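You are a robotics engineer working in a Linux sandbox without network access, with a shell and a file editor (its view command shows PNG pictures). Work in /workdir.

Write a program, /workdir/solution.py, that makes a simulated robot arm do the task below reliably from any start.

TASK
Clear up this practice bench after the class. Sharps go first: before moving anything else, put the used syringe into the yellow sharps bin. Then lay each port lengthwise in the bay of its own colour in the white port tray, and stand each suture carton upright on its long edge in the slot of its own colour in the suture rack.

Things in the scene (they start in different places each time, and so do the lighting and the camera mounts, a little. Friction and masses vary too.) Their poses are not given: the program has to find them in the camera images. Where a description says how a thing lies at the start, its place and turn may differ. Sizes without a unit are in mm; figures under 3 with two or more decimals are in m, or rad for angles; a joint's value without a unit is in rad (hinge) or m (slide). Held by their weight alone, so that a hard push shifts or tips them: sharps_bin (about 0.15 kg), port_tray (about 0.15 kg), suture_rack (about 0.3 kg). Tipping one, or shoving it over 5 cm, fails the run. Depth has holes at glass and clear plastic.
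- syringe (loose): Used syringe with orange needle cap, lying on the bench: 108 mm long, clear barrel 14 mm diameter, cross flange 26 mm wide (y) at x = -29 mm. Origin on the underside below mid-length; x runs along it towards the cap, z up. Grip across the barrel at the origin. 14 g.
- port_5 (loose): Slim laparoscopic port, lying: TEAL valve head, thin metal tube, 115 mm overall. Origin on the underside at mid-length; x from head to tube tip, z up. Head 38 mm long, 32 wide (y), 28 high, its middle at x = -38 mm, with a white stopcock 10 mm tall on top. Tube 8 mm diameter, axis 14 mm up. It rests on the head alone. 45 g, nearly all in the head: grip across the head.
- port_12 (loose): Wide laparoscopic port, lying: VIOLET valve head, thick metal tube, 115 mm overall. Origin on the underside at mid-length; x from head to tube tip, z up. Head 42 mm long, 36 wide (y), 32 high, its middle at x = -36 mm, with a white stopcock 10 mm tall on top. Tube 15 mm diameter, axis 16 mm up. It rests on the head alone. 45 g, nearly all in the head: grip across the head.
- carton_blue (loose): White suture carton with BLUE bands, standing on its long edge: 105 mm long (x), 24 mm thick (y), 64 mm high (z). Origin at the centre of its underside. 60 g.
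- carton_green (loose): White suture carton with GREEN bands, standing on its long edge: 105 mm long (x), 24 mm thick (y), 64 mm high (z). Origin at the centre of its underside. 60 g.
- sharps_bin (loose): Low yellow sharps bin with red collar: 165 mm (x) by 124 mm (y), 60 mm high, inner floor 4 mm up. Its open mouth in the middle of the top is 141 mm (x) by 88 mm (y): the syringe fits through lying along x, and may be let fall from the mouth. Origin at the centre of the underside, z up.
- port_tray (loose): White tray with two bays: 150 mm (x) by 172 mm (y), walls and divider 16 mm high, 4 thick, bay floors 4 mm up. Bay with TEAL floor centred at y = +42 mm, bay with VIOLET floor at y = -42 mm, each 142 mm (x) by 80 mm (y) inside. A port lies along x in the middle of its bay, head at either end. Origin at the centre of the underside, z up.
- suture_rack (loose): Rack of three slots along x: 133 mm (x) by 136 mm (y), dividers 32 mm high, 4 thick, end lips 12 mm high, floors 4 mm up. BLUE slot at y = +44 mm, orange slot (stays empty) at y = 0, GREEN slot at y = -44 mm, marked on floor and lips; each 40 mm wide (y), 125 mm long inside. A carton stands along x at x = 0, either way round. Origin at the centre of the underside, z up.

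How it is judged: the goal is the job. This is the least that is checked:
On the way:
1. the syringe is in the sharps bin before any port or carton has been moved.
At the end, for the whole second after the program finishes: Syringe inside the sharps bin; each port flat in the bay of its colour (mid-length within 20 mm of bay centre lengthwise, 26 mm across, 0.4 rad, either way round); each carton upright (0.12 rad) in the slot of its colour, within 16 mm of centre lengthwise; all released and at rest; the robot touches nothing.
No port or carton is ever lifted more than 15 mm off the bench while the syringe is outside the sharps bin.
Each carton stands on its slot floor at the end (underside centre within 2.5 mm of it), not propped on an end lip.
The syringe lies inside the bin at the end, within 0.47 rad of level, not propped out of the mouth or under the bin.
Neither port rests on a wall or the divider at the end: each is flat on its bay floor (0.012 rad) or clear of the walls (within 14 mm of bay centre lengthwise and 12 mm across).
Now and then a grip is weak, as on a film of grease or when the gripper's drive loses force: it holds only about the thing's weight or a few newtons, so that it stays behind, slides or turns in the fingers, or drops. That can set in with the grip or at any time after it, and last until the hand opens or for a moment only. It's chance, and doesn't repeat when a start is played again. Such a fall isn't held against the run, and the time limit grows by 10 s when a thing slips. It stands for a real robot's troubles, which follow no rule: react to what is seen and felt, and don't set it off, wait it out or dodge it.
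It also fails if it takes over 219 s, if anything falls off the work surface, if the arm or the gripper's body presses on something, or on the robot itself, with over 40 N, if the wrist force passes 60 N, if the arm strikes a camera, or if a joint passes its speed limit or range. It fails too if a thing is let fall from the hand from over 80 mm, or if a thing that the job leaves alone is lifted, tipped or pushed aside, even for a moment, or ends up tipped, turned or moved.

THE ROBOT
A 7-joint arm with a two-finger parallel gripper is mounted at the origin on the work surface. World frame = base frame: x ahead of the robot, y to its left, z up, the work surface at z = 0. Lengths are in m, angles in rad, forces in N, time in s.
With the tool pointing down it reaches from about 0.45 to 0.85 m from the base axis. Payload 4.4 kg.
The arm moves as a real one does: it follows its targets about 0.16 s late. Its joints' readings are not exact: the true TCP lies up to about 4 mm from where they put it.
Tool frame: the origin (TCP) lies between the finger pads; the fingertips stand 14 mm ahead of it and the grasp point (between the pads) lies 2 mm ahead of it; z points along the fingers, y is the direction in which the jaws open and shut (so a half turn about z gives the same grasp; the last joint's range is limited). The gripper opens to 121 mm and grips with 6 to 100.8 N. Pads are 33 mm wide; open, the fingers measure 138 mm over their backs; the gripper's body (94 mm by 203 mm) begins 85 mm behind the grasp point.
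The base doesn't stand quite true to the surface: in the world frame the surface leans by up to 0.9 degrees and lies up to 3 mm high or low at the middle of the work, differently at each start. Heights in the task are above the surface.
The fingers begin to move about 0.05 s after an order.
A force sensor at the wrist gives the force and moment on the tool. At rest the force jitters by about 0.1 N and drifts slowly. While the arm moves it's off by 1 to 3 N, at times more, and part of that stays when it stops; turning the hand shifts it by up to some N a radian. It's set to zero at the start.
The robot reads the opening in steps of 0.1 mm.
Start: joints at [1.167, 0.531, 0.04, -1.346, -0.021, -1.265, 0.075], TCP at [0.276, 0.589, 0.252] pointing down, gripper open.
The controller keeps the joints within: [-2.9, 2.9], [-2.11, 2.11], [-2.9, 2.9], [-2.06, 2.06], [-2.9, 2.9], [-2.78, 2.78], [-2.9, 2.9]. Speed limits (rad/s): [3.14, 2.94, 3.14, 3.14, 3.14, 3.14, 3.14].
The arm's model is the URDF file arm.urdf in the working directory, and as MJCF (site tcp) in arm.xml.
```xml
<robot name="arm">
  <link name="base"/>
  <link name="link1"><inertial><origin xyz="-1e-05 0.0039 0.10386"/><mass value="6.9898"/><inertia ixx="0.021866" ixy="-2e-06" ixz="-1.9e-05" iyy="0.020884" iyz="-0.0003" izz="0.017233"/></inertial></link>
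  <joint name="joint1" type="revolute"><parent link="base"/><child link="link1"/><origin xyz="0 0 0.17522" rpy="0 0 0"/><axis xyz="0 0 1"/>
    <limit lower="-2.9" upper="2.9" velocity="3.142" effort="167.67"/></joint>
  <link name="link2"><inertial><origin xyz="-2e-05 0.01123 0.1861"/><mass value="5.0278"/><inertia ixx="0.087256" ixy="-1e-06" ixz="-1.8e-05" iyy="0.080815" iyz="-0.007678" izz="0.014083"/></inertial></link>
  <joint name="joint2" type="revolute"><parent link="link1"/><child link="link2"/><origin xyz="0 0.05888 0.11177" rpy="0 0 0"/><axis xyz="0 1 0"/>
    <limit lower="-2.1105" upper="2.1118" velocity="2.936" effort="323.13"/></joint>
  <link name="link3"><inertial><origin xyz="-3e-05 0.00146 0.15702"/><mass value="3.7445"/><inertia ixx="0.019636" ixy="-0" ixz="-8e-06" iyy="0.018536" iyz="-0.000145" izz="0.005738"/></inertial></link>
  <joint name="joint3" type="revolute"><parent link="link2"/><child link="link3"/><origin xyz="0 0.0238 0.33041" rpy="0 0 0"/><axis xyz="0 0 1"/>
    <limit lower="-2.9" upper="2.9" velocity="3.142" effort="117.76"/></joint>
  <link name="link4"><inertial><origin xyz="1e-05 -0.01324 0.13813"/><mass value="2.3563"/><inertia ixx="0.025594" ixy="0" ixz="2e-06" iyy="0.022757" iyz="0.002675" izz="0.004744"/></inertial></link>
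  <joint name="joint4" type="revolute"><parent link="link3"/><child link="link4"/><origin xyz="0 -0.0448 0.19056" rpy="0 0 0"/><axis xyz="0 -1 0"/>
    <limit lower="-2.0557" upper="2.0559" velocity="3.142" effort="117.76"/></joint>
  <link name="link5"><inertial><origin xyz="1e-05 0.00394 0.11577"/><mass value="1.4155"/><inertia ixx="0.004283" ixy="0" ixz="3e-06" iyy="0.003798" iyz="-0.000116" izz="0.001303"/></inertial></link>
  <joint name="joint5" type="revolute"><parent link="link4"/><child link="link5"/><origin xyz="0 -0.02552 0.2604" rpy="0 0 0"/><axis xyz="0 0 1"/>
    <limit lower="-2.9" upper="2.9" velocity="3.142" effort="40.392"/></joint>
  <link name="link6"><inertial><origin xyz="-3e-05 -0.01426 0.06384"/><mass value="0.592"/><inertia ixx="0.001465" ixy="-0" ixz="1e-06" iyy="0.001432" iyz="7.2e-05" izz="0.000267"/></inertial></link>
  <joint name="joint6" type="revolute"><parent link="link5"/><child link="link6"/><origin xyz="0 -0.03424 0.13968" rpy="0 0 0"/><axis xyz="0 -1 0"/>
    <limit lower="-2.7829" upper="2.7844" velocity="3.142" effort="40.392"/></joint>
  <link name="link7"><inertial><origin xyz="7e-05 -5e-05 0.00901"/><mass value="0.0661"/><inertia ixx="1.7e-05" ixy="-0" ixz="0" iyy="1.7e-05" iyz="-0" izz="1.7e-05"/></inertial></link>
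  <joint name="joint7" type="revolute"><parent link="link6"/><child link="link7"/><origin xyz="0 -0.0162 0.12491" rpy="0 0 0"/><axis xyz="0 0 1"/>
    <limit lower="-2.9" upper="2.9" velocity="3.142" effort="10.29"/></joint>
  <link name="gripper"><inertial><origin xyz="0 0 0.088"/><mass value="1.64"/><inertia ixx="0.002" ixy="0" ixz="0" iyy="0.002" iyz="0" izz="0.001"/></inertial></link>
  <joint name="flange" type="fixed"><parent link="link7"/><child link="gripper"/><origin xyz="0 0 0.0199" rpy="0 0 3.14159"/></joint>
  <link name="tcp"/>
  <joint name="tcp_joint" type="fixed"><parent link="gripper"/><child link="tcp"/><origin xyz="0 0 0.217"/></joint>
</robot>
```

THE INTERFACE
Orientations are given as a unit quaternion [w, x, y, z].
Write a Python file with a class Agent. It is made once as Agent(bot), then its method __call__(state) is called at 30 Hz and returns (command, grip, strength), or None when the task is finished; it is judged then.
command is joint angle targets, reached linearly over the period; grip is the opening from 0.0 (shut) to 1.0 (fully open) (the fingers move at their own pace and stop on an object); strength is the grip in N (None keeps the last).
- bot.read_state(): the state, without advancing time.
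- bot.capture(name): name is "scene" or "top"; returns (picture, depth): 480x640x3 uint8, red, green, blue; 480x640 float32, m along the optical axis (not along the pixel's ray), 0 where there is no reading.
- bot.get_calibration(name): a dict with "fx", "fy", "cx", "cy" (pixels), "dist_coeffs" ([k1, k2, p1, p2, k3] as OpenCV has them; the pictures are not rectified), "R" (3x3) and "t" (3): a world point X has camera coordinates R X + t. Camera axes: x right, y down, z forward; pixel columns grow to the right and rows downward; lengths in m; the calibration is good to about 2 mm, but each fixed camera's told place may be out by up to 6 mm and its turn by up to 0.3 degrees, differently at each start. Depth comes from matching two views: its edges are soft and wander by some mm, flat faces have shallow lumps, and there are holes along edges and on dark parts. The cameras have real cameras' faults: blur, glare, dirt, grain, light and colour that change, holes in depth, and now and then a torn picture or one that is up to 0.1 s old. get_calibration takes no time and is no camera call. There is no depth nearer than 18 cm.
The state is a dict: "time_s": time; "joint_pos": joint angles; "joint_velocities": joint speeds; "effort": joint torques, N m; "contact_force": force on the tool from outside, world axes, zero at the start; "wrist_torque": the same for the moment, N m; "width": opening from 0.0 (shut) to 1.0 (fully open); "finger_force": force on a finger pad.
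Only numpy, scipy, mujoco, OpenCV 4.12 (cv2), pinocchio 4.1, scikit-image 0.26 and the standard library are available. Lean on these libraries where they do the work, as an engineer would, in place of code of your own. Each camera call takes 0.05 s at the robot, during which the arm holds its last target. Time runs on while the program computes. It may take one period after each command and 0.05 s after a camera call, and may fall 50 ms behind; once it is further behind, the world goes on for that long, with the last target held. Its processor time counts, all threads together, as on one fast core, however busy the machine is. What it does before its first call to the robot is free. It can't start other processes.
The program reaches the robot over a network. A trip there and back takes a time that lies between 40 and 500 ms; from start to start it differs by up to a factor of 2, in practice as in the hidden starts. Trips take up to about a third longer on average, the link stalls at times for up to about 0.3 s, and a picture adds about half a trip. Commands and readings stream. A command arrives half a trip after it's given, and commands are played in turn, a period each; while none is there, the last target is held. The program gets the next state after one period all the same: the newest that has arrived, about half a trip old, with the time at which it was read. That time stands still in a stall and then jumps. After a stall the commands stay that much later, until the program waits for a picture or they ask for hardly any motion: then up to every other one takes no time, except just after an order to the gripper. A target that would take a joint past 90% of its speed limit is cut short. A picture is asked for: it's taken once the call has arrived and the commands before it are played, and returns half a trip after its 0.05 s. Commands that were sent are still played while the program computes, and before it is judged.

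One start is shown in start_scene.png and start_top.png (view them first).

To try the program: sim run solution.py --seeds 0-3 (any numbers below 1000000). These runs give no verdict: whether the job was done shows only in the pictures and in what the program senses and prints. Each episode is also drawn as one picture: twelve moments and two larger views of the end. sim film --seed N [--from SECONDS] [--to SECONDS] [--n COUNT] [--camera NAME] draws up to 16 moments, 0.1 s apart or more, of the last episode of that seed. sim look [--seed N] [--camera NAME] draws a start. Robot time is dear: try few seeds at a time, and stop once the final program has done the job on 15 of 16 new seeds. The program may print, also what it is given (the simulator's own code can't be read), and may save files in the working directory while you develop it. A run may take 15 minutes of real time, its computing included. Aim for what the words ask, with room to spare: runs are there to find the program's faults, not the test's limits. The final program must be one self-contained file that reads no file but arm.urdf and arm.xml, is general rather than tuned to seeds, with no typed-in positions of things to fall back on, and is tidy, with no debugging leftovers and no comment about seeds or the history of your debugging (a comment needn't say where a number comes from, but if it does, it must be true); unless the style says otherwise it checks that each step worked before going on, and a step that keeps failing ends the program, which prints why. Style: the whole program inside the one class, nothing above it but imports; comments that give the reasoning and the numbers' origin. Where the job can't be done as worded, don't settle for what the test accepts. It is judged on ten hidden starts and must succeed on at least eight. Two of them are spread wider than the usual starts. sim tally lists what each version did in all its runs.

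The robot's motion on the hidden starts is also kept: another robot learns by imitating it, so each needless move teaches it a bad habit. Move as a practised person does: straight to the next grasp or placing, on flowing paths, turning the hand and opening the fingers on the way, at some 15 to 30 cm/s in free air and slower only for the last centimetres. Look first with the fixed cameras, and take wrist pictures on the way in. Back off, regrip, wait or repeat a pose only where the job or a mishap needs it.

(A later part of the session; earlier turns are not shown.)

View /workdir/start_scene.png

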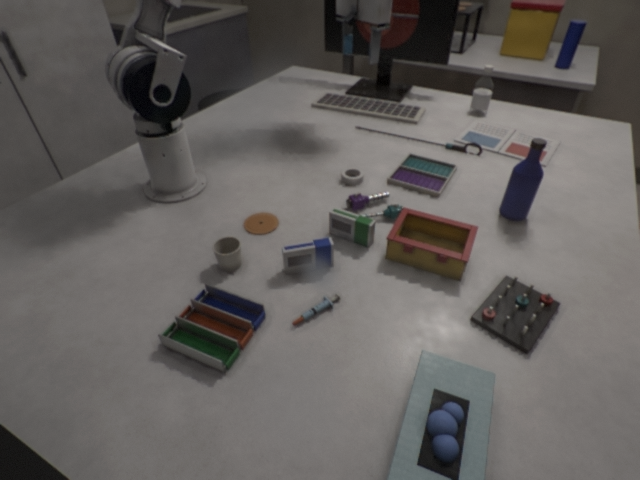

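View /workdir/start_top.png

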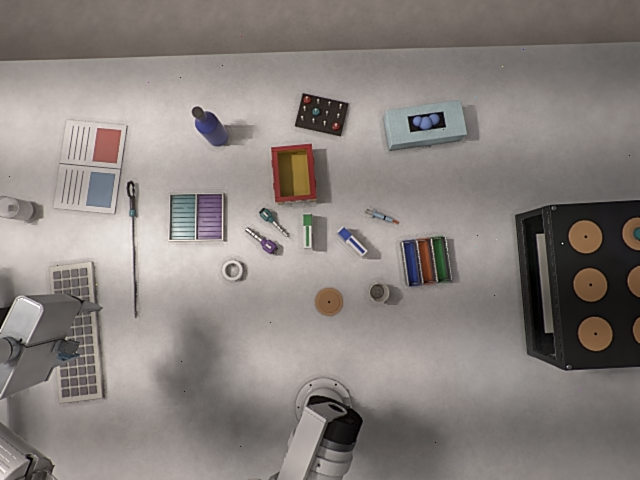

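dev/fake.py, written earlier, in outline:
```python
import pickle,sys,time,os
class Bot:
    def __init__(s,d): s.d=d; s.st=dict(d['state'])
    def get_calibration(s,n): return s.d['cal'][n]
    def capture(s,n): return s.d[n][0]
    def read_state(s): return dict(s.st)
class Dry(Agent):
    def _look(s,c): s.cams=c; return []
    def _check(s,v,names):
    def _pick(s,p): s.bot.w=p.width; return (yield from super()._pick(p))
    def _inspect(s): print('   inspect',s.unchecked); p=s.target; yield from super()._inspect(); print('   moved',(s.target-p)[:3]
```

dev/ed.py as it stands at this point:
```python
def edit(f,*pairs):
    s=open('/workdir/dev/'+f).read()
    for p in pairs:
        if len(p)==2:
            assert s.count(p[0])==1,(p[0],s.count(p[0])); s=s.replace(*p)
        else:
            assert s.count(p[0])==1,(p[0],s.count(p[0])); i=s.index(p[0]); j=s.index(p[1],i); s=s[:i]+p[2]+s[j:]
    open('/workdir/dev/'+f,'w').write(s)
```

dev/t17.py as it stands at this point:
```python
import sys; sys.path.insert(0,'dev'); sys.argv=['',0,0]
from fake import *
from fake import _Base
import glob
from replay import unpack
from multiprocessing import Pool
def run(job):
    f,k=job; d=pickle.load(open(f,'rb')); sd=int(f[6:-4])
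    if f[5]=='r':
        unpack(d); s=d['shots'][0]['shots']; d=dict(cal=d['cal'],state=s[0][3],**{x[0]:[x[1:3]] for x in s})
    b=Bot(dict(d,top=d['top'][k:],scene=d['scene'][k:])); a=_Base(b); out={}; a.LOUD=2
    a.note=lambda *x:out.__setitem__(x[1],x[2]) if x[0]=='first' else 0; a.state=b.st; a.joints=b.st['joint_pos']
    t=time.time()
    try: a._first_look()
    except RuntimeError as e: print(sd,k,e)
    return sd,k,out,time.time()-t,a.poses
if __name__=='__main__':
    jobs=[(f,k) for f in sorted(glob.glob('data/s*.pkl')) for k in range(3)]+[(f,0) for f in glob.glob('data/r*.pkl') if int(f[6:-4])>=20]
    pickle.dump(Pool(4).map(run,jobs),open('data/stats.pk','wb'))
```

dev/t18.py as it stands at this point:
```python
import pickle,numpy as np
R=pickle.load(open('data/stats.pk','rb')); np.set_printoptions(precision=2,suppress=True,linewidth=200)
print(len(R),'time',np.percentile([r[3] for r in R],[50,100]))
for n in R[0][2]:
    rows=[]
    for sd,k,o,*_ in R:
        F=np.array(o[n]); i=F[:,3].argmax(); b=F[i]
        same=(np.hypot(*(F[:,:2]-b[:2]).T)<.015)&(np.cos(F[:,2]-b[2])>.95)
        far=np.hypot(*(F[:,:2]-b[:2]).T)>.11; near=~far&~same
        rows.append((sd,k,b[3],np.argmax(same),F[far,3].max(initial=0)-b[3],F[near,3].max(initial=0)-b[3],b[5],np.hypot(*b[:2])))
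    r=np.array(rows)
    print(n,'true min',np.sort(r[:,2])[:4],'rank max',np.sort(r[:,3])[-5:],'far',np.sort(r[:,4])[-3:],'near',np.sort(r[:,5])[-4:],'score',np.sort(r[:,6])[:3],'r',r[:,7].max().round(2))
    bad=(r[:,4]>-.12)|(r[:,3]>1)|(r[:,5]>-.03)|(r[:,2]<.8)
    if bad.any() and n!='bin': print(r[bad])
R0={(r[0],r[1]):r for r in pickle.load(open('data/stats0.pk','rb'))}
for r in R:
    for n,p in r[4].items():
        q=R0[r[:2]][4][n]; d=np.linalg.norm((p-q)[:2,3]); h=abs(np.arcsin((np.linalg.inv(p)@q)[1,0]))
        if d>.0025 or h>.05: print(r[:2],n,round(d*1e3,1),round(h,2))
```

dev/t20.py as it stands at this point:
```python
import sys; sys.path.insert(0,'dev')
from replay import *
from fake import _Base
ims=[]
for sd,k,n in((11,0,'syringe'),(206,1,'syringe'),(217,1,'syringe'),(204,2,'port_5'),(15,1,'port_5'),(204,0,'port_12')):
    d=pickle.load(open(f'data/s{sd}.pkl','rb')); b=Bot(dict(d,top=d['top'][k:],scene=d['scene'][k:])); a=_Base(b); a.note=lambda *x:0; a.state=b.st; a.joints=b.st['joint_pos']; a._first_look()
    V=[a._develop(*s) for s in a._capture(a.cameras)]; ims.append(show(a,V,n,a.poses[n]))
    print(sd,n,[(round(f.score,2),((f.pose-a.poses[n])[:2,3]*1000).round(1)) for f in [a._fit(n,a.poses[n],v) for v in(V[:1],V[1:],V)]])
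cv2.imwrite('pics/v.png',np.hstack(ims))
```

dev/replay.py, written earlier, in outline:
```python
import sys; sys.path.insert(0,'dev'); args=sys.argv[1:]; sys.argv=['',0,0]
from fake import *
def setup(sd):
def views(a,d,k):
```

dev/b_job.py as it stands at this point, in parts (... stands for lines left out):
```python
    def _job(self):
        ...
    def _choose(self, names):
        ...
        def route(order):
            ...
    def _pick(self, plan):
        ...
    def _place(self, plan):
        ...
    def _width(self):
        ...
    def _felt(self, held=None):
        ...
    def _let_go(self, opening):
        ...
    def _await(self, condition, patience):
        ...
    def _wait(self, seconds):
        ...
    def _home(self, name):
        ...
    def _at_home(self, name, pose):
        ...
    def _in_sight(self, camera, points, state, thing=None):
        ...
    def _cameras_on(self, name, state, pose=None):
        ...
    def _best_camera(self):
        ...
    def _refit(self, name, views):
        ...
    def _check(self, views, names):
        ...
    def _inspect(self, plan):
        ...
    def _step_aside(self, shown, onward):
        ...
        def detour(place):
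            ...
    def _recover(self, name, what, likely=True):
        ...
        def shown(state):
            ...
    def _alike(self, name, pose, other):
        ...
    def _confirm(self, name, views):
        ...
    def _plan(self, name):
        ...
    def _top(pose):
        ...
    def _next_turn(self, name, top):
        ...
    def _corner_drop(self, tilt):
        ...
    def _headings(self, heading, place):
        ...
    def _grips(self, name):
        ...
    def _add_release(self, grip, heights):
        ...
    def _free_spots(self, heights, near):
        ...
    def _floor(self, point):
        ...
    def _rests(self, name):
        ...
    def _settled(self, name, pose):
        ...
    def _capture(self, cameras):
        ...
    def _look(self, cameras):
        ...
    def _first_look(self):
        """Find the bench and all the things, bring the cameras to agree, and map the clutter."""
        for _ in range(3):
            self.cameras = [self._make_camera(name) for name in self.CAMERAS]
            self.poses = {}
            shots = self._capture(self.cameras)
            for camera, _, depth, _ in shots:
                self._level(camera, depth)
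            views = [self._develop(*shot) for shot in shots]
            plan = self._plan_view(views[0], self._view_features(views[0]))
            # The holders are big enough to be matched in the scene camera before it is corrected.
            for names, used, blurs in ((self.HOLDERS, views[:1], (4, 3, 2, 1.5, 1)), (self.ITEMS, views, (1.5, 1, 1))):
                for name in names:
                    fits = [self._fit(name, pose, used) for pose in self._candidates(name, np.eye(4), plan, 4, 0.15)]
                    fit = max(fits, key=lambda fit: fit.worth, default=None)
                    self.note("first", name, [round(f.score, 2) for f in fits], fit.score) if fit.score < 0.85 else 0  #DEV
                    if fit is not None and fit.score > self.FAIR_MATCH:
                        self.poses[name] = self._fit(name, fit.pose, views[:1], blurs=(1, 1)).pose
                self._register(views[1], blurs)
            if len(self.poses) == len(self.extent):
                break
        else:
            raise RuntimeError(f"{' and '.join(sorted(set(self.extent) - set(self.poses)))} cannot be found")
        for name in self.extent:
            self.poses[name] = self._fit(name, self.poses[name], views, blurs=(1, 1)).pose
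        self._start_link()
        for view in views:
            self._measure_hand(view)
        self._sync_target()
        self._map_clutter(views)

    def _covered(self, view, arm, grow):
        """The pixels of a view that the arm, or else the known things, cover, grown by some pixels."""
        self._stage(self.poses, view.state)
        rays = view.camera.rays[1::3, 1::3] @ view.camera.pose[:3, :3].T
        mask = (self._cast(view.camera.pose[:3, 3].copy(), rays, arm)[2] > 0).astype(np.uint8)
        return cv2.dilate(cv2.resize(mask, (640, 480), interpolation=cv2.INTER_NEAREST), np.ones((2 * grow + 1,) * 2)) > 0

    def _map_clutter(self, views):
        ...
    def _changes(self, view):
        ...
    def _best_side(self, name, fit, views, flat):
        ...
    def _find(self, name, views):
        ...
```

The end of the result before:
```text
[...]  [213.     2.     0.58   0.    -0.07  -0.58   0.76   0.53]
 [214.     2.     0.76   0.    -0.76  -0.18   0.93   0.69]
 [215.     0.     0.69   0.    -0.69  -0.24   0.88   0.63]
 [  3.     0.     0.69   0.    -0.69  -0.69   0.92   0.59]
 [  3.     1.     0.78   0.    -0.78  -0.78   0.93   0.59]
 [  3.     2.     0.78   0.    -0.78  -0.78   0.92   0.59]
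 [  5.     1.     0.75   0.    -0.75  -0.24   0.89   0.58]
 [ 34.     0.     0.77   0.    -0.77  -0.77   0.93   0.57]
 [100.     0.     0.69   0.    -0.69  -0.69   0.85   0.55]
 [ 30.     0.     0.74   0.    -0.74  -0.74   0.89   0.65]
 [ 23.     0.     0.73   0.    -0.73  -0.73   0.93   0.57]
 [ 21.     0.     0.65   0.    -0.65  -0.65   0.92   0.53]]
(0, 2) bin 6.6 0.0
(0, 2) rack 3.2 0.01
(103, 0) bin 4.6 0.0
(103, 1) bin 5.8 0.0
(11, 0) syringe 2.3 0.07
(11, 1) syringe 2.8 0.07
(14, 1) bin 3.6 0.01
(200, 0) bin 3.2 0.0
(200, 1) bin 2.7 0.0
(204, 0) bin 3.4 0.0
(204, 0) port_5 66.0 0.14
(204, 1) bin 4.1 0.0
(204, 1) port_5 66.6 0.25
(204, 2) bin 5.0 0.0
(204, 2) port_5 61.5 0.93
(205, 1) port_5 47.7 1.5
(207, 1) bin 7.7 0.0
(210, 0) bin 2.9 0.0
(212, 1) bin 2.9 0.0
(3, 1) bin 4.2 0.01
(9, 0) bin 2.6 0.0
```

```bash
cd /workdir && cat > dev/t21.py <<'E'
import sys; sys.path.insert(0,'dev'); sys.argv=['',0,0]
from fake import *
from fake import _Base
from multiprocessing import Pool
R0={(r[0],r[1]):r for r in pickle.load(open('data/stats0.pk','rb'))}
def run(job):
    sd,k=job; d=pickle.load(open(f'data/s{sd}.pkl','rb'))
    b=Bot(dict(d,top=d['top'][k:],scene=d['scene'][k:])); a=_Base(b); a.note=lambda *x:0; a.state=b.st; a.joints=b.st['joint_pos']; a._first_look()
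    V=[a._develop(*s) for s in a._capture(a.cameras)]; top=V[0]; out=[]
    for c in a.cameras: c.back_rgb[:]=1; c.back_height[:]=0
    g=top.rgb.mean(2); con=cv2.blur(abs(g-cv2.medianBlur(np.clip(g*128,0,255).astype('u1'),11)/128),(3,3)); con2=cv2.blur(abs(g-1),(3,3))
    for n in('port_5','port_12'):
        T=R0[sd,0][4][n]; mid=a.ITEMS[n].middle; head=a._apply(T,mid)*(1,1,0); rows=[]
        for h in np.arange(0,6.28,6.283/12):
            p=a._pose(head,z=a._heading(T)+h)@a._pose((-mid[0],0,0)); f=a._fit(n,p,[top])
            u=np.clip(a._project(top.camera,a._spine(n,f.pose)),0,(639,479)).round().astype(int)
            rows.append((np.cos(a._heading(f.pose)-a._heading(T))>.98,f.score,np.minimum(con[u[3:,1],u[3:,0]],.15).mean(),np.minimum(con2[u[3:,1],u[3:,0]],.15).mean()))
        r=np.array(rows); t=r[:,0]>0
        out.append((sd,k,r[0,1],r[~t,1].max(),r[0,2],r[~t,2].max(),r[0,3],r[~t,3].max(), (r[0,1]+r[0,2])-(r[~t,1]+r[~t,2]).max()))
    return out
if __name__=='__main__':
    import glob
    r=np.array(Pool(4).map(run,[(int(f[6:-4]),k) for f in sorted(glob.glob('data/s*.pkl')) for k in (0,2)])); np.set_printoptions(precision=3,suppress=True,linewidth=200)
    for i in(0,1):
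        x=r[:,i]; print(np.percentile(x[:,2:],[0,10,50,90,100],axis=0)); print(x[np.argsort(x[:,-1])[:5]])
E
python dev/t21.py
```

```text
[[ 0.822  0.776  0.015  0.039  0.016  0.067 -0.079]
 [ 0.924  0.898  0.127  0.046  0.143  0.078  0.099]
 [ 0.967  0.927  0.15   0.071  0.15   0.113  0.138]
 [ 0.977  0.942  0.15   0.102  0.15   0.143  0.165]
 [ 0.985  0.953  0.15   0.141  0.15   0.15   0.197]]
[[204.      0.      0.92    0.923   0.018   0.141   0.019   0.15   -0.079]
 [204.      2.      0.908   0.918   0.015   0.128   0.016   0.15   -0.073]
 [213.      2.      0.852   0.809   0.066   0.059   0.123   0.137   0.067]
 [218.      2.      0.948   0.916   0.094   0.086   0.15    0.12    0.073]
 [201.      0.      0.967   0.936   0.15    0.1     0.149   0.099   0.082]]
[[0.919 0.854 0.129 0.031 0.134 0.08  0.097]
 [0.954 0.877 0.144 0.049 0.15  0.096 0.123]
 [0.972 0.907 0.15  0.076 0.15  0.118 0.156]
 [0.979 0.92  0.15  0.1   0.15  0.15  0.185]
 [0.984 0.928 0.15  0.146 0.15  0.15  0.216]]
[[  8.      0.      0.977   0.907   0.148   0.13    0.15    0.124   0.097]
 [  8.      2.      0.963   0.887   0.15    0.144   0.15    0.144   0.098]
 [207.      2.      0.969   0.92    0.15    0.1     0.15    0.106   0.099]
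 [207.      0.      0.967   0.921   0.15    0.096   0.15    0.103   0.104]
 [200.      2.      0.979   0.916   0.15    0.099   0.15    0.15    0.114]]
```

```bash
cd /workdir && python - <<'E'
import sys; sys.path.insert(0,'dev')
from ed import edit
edit('b_job.py',
('''        def rating(fit):
            # A port's head''','''        ruled_out = self._covered''',''),
('''        fit = max(fits, key=rating, default=None)
''','''        if fit is not None and fit.score > self.FAIR''','''        fit = max(fits, key=lambda fit: fit.score, default=None)
        if fit is not None and name.startswith("port"):
            fit = self._best_heading(name, fits, top)
        self.note("first", name, [(*f.pose[:2, 3].round(3).tolist(), round(float(self._heading(f.pose)), 2), round(f.score, 2), round(f.explained), round(f.score, 2)) for f in fits]) if fit.score < getattr(self, 'LOUD', 0.85) else 0  #DEV
'''),
('''    def _covered(self''','''    def _best_heading(self, name, fits, top):
        """The best fit of a port. Its head matches nearly as well whichever way the thin tube is
        drawn, and depth often misses the tube, so it is also sought as a streak in the picture."""
        grey = np.clip(top.rgb.mean(2) * 128, 0, 255).astype(np.uint8)
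        # Measured contrast: about 0.02 on the bare bench, and mostly over 0.15 on the metal.
        contrast = np.minimum(cv2.blur(cv2.absdiff(grey, cv2.medianBlur(grey, 11)) / 128, (3, 3)), 0.15)

        def streak(pose):
            pixels = self._project(top.camera, self._spine(name, pose)[3:])
            return ndimage.map_coordinates(contrast, pixels.T[::-1], order=1).mean()

        head, best = np.array(self.ITEMS[name].middle), max(fits, key=lambda fit: fit.score)
        turned = max((best.pose @ self._pose(head, z=turn) @ self._pose(-head) for turn in self.HEADINGS), key=streak)
        return max([*fits, self._fit(name, turned, [top])], key=lambda fit: fit.score + streak(fit.pose))

    def _covered(self'''))
E
python dev/t17.py; python dev/t18.py | grep -v "^ *\["; sed -i 's/(204,0,.port_12.)/(204,0,"port_5"),(205,1,"port_5"),(213,2,"syringe")/' dev/t20.py; python dev/t20.py
```

View /workdir/pics/v.png

```text
122 time [1.19 1.42]
bin true min [0.96 0.96 0.96 0.96] rank max [0. 0. 0. 0. 0.] far [-0.96 -0.96 -0.96] near [0. 0. 0. 0.] score [0.96 0.96 0.96] r 0.72
rack true min [0.9  0.9  0.91 0.91] rank max [0. 0. 0. 0. 0.] far [-0.91 -0.9  -0.9 ] near [-0.1  -0.1  -0.1  -0.08] score [0.9  0.9  0.91] r 0.72
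tray true min [0.9  0.91 0.92 0.92] rank max [0. 0. 0. 0. 0.] far [-0.92 -0.91 -0.9 ] near [-0.92 -0.92 -0.91 -0.9 ] score [0.9  0.91 0.92] r 0.72
carton_blue true min [0.97 0.98 0.98 0.98] rank max [0. 0. 0. 0. 0.] far [-0.22 -0.21 -0.21] near [-0.06 -0.06 -0.06 -0.05] score [0.97 0.98 0.98] r 0.72
carton_green true min [0.95 0.95 0.96 0.96] rank max [0. 0. 0. 0. 0.] far [-0.96 -0.95 -0.95] near [-0.07 -0.07 -0.06 -0.06] score [0.95 0.95 0.96] r 0.71
port_12 true min [0.92 0.92 0.92 0.93] rank max [0. 0. 0. 0. 0.] far [-0.92 -0.92 -0.92] near [-0.05 -0.05 -0.05 -0.05] score [0.92 0.92 0.92] r 0.71
port_5 true min [0.82 0.85 0.86 0.86] rank max [0. 0. 0. 0. 0.] far [-0.29 -0.29 -0.24] near [-0.03 -0.03 -0.03 -0.02] score [0.82 0.85 0.86] r 0.71
syringe true min [0.76 0.85 0.85 0.86] rank max [0. 0. 0. 0. 0.] far [-0.85 -0.22 -0.16] near [-0.16 -0.14 -0.14 -0.13] score [0.76 0.85 0.85] r 0.71
(11, 0) syringe 2.3 0.07
(11, 1) syringe 2.8 0.07
(204, 0) port_5 66.4 0.14
(204, 1) port_5 66.2 0.26
(204, 2) port_5 61.5 0.93
(205, 1) port_5 4.3 0.13
11 syringe [(0.91, array([-0. ,  0.1])), (0.53, array([-0.4, -5.7])), (0.76, array([-1. , -3.9]))]
206 syringe [(0.95, array([ 1.5, -0.7])), (0.8, array([-2.5,  2.9])), (0.88, array([-0.5, -0.1]))]
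217 syringe [(0.95, array([-0.1, -0. ])), (0.71, array([-4.8, -0.6])), (0.81, array([-3.1, -0.4]))]
204 port_5 [(0.87, array([ 0.1, -0.4])), (0.88, array([0., 2.])), (0.88, array([0.5, 0.1]))]
15 port_5 [(0.97, array([-1.2, -0.9])), (0.93, array([ 1.1, -0.7])), (0.95, array([ 0.5, -0.5]))]
204 port_5 [(0.89, array([-0.2, -0.2])), (0.89, array([ 1. , -0.5])), (0.89, array([ 0.5, -0.5]))]
205 port_5 [(0.98, array([-0.6,  0.4])), (0.94, array([ 0.8, -0. ])), (0.95, array([0.3, 0.2]))]
213 syringe [(0.76, array([-0.2, -0.1])), (0.97, array([0.4, 0. ])), (0.92, array([0., 0.]))]
```

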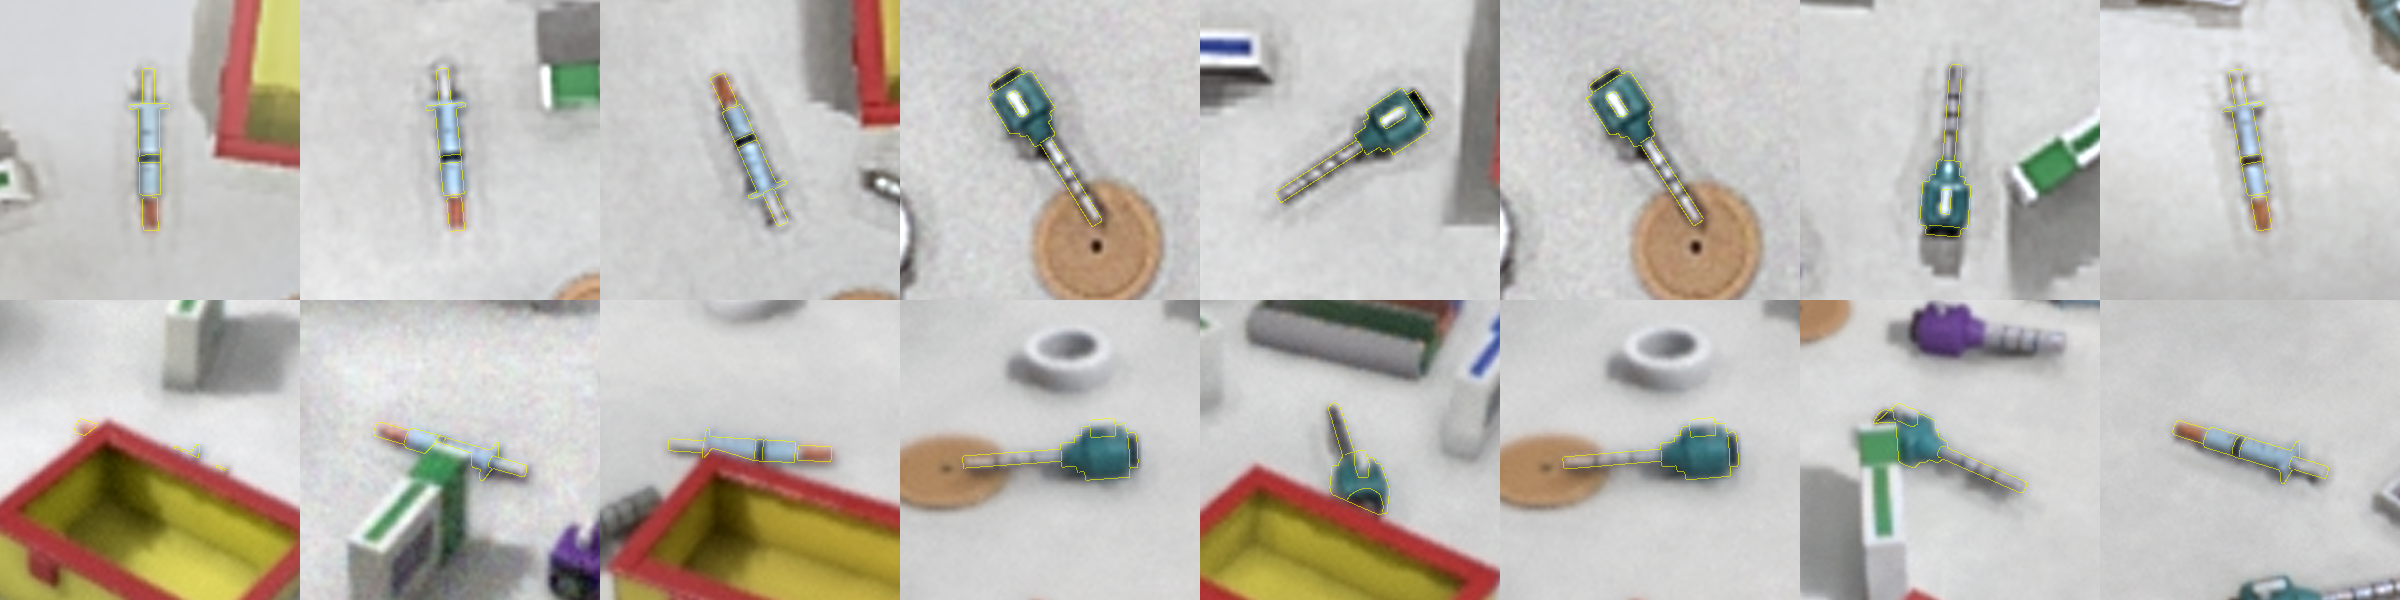

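```bash
cd /workdir && cat > dev/t22.py <<'E'
import sys; sys.path.insert(0,'dev')
from replay import *
from fake import _Base
R=pickle.load(open('data/stats.pk','rb')); by={}
for r in R: by.setdefault(r[0],[]).append(r[4])
w={}
for sd,P in by.items():
    for n in P[0]:
        for p in P[1:]:
            h=abs(np.arcsin((np.linalg.inv(p[n])@P[0][n])[1,0])); w.setdefault(n,[]).append((np.linalg.norm((p[n]-P[0][n])[:2,3])*1e3,h))
for n in w: print(n,np.max(w[n],0).round(2))
ims=[]
for sd in [103,*range(200,220)]:
    d=pickle.load(open(f'data/s{sd}.pkl','rb')); b=Bot(d); a=_Base(b); a.note=lambda *x:0; a.state=b.st; a.joints=b.st['joint_pos']; a._first_look()
    V=[a._develop(*s) for s in a._capture(a.cameras)]
    ims.append(np.vstack([cv2.resize(show(a,V[:1],n,a.poses[n])[40:260,40:260],(170,170),interpolation=cv2.INTER_AREA) for n in('syringe','port_5','port_12')]))
ims.append(ims[0]*0); cv2.imwrite('pics/v.png',np.vstack([np.hstack(ims[:11]),np.hstack(ims[11:])]))
E
python dev/t22.py; python dev/fake.py 200 220 | grep -v "pick\|g_"; python dev/fake.py 103 104; rm -f data/g_*
```

View /workdir/pics/v.png

```text
bin [0.89 0.01]
rack [0.94 0.01]
tray [0.88 0.01]
carton_blue [1.44 0.04]
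carton_green [1.45 0.03]
port_12 [1.96 0.03]
port_5 [1.93 0.04]
syringe [1.22 0.02]
200
   inspect {'port_12'}
   moved [0.   0.   0.12]
carton_blue was seen in its place, 0 mm off centre
carton_green was seen in its place, 0 mm off centre
port_12 was seen in its place, 2 mm off centre
port_5 was seen in its place, 0 mm off centre
syringe was seen in its place, 0 mm off centre
  time 34.1 [0.73 0.48 1.21 1.58 1.92 2.05 2.08] [1.25 0.13 0.14 0.14 0.14] zmax 0.15
201
   inspect {'port_12'}
   moved [0.   0.   0.12]
carton_blue was seen in its place, 0 mm off centre
carton_green was seen in its place, 0 mm off centre
port_12 was seen in its place, 0 mm off centre
port_5 was seen in its place, 0 mm off centre
syringe was seen in its place, 0 mm off centre
  time 31.5 [1.12 0.54 1.3  0.8  1.45 0.58 2.24] [1.34] zmax 0.17
202
   inspect {'port_12'}
   moved [-0.    0.    0.12]
carton_blue was seen in its place, 0 mm off centre
carton_green was seen in its place, 0 mm off centre
port_12 was seen in its place, 0 mm off centre
port_5 was seen in its place, 0 mm off centre
syringe was seen in its place, 0 mm off centre
  time 34.7 [0.88 0.39 1.21 0.47 0.64 0.53 1.86] [1.36] zmax 0.15
203
   inspect {'port_12'}
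   moved [0.07 0.   0.12]
carton_blue was seen in its place, 0 mm off centre
carton_green was seen in its place, 0 mm off centre
port_12 was seen in its place, 0 mm off centre
port_5 was seen in its place, 0 mm off centre
syringe was seen in its place, 0 mm off centre
  time 35.1 [1.01 0.79 1.51 0.65 1.62 0.67 1.94] [1.34] zmax 0.17
204
   inspect {'carton_green'}
   moved [0.   0.   0.09]
carton_blue was seen in its place, 0 mm off centre
carton_green was seen in its place, 0 mm off centre
port_12 was seen in its place, 0 mm off centre
port_5 was seen in its place, 0 mm off centre
syringe was seen in its place, 0 mm off centre
  time 32.7 [1.21 0.47 1.32 0.61 1.25 0.56 1.65] [1.28] zmax 0.15
205
   inspect {'carton_blue'}
   moved [0.   0.   0.09]
carton_blue was seen in its place, 0 mm off centre
carton_green was seen in its place, 0 mm off centre
port_12 was seen in its place, 0 mm off centre
port_5 was seen in its place, 0 mm off centre
syringe was seen in its place, 0 mm off centre
  time 30.8 [1.18 0.61 1.52 0.83 1.67 0.46 1.65] [1.32] zmax 0.16
206
   inspect {'syringe'}
   moved [0.   0.   0.11]
   inspect {'carton_green'}
   moved [0.   0.   0.09]
carton_blue was seen in its place, 0 mm off centre
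carton_green was seen in its place, 0 mm off centre
port_12 was seen in its place, 0 mm off centre
port_5 was seen in its place, 0 mm off centre
syringe was seen in its place, 0 mm off centre
  time 31.5 [0.76 0.43 1.21 0.57 0.74 0.5  1.74] [1.25] zmax 0.18
207
   inspect {'port_5'}
   moved [ 0.   -0.    0.12]
carton_blue was seen in its place, 0 mm off centre
carton_green was seen in its place, 0 mm off centre
port_12 was seen in its place, 0 mm off centre
port_5 was seen in its place, 0 mm off centre
syringe was seen in its place, 0 mm off centre
  time 32.0 [0.82 0.45 1.21 0.87 0.89 0.5  1.12] [1.27] zmax 0.16
208
   inspect {'carton_green'}
   moved [0.   0.   0.09]
carton_blue was seen in its place, 0 mm off centre
carton_green was seen in its place, 0 mm off centre
port_12 was seen in its place, 0 mm off centre
port_5 was seen in its place, 0 mm off centre
syringe was seen in its place, 0 mm off centre
  time 32.0 [0.81 0.37 1.21 0.49 0.87 0.42 1.74] [1.18] zmax 0.15
209
   inspect {'port_12'}
   moved [0.   0.   0.12]
carton_blue was seen in its place, 0 mm off centre
carton_green was seen in its place, 0 mm off centre
port_12 was seen in its place, 0 mm off centre
port_5 was seen in its place, 0 mm off centre
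syringe was seen in its place, 0 mm off centre
  time 31.6 [1.43 0.79 1.64 0.59 1.58 0.55 2.08] [1.29] zmax 0.14
210
   inspect {'carton_green'}
   moved [0.   0.   0.09]
carton_blue was seen in its place, 0 mm off centre
carton_green was seen in its place, 0 mm off centre
port_12 was seen in its place, 0 mm off centre
port_5 was seen in its place, 0 mm off centre
syringe was seen in its place, 0 mm off centre
  time 32.5 [1.11 0.48 1.21 0.78 1.03 0.41 1.5 ] [1.33] zmax 0.15
211
   inspect {'port_5'}
   moved [0.   0.   0.12]
carton_blue was seen in its place, 0 mm off centre
carton_green was seen in its place, 0 mm off centre
port_12 was seen in its place, 0 mm off centre
port_5 was seen in its place, 0 mm off centre
syringe was seen in its place, 0 mm off centre
  time 31.1 [1.32 0.75 1.68 0.61 1.67 0.53 2.2 ] [1.43] zmax 0.15
212
   inspect {'syringe'}
   moved [ 0.13 -0.12  0.11]
   inspect {'port_5'}
   moved [0.   0.   0.12]
carton_blue was seen in its place, 0 mm off centre
carton_green was seen in its place, 0 mm off centre
port_12 was seen in its place, 0 mm off centre
port_5 was seen in its place, 0 mm off centre
syringe was seen in its place, 0 mm off centre
  time 33.7 [1.29 0.72 1.33 0.7  1.46 0.56 1.86] [1.59 0.06 0.06] zmax 0.19
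213
   first port_5 [(0.614, -0.242, 0.77, 0.82, 183, 0.82), (0.559, -0.282, -2.64, 0.73, 121, 0.73), (0.585, -0.299, -1.69, 0.78, 121, 0.78), (0.565, -0.24, 2.34, 0.71, 71, 0.71)]
   inspect {'carton_green'}
   moved [0.   0.   0.09]
carton_blue was seen in its place, 0 mm off centre
carton_green was seen in its place, 0 mm off centre
port_12 was seen in its place, 0 mm off centre
port_5 was seen in its place, 0 mm off centre
syringe was seen in its place, 0 mm off centre
  time 32.2 [1.17 0.55 1.21 0.62 1.09 0.48 2.2 ] [1.63 0.07 0.06] zmax 0.13
214
   inspect {'port_12', 'port_5'}
   moved [0.   0.   0.12]
carton_blue was seen in its place, 0 mm off centre
carton_green was seen in its place, 0 mm off centre
port_12 was seen in its place, 0 mm off centre
port_5 was seen in its place, 0 mm off centre
syringe was seen in its place, 0 mm off centre
  time 30.3 [0.83 0.43 1.21 0.65 1.14 0.52 1.9 ] [1.53] zmax 0.13
215
   inspect {'carton_blue'}
   moved [ 0.   -0.    0.09]
carton_blue was seen in its place, 0 mm off centre
carton_green was seen in its place, 0 mm off centre
port_12 was seen in its place, 0 mm off centre
port_5 was seen in its place, 0 mm off centre
syringe was seen in its place, 0 mm off centre
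  time 31.0 [1.05 0.83 1.72 0.82 1.7  0.41 1.41] [1.29] zmax 0.15
216
   inspect {'carton_green'}
   moved [0.   0.   0.09]
carton_blue was seen in its place, 0 mm off centre
carton_green was seen in its place, 4 mm off centre
port_12 was seen in its place, 0 mm off centre
port_5 was seen in its place, 0 mm off centre
syringe was seen in its place, 0 mm off centre
  time 33.1 [0.98 0.7  1.46 1.39 1.59 1.83 1.72] [1.33] zmax 0.15
217
   inspect {'port_12', 'port_5'}
   moved [0.   0.   0.12]
carton_blue was seen in its place, 0 mm off centre
carton_green was seen in its place, 4 mm off centre
port_12 was seen in its place, 0 mm off centre
port_5 was seen in its place, 0 mm off centre
syringe was seen in its place, 0 mm off centre
  time 32.0 [0.77 0.51 1.21 0.49 0.94 0.5  2.08] [1.21] zmax 0.15
218
   inspect {'port_5'}
   moved [0.   0.   0.12]
carton_blue was seen in its place, 0 mm off centre
carton_green was seen in its place, 0 mm off centre
port_12 was seen in its place, 0 mm off centre
port_5 was seen in its place, 0 mm off centre
syringe was seen in its place, 0 mm off centre
  time 31.4 [0.73 0.5  1.21 0.68 0.75 0.48 2.23] [1.15] zmax 0.16
219
   inspect {'port_12', 'port_5'}
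   moved [ 0.   -0.    0.12]
carton_blue was seen in its place, 0 mm off centre
carton_green was seen in its place, 0 mm off centre
port_12 was seen in its place, 0 mm off centre
port_5 was seen in its place, 0 mm off centre
syringe was seen in its place, 0 mm off centre
  time 32.3 [0.99 0.57 1.4  0.56 1.38 0.49 1.95] [1.18] zmax 0.17
/workdir/data/g_1799220870168470.pkl
103
   pick syringe [ 0.69 -0.07  0.02  1.2   0.    0.  ] open 0.04440000000000006 to [ 0.55 -0.4   0.04  0.1   0.    0.  ] 4.216713852501316
   pick carton_blue [ 0.5  -0.24  0.05 -0.79  0.    0.  ] open 0.05440000000000003 to [0.5  0.52 0.06 0.07 0.   0.  ] 7.789901289117921
   pick carton_green [ 0.43  0.21  0.05 -1.48  0.    0.  ] open 0.054400000000000066 to [0.51 0.43 0.06 0.07 0.   0.  ] 4.934541483021669
   pick port_5 [ 0.51  0.31  0.02 -1.33  0.    0.  ] open 0.06200000000000007 to [0.62 0.16 0.03 0.05 0.   0.  ] 2.942263135068477
   pick port_12 [ 0.49  0.12  0.02 -0.97  0.    0.  ] open 0.06600000000000003 to [0.62 0.07 0.03 0.05 0.   0.  ] 1.4755211261358194
   inspect {'port_12'}
   moved [0.   0.   0.12]
carton_blue was seen in its place, 0 mm off centre
carton_green was seen in its place, 0 mm off centre
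port_12 was seen in its place, 0 mm off centre
port_5 was seen in its place, 0 mm off centre
syringe was seen in its place, 0 mm off centre
  time 32.4 [0.78 0.44 1.21 0.73 0.98 0.52 1.92] [1.26] zmax 0.13
```

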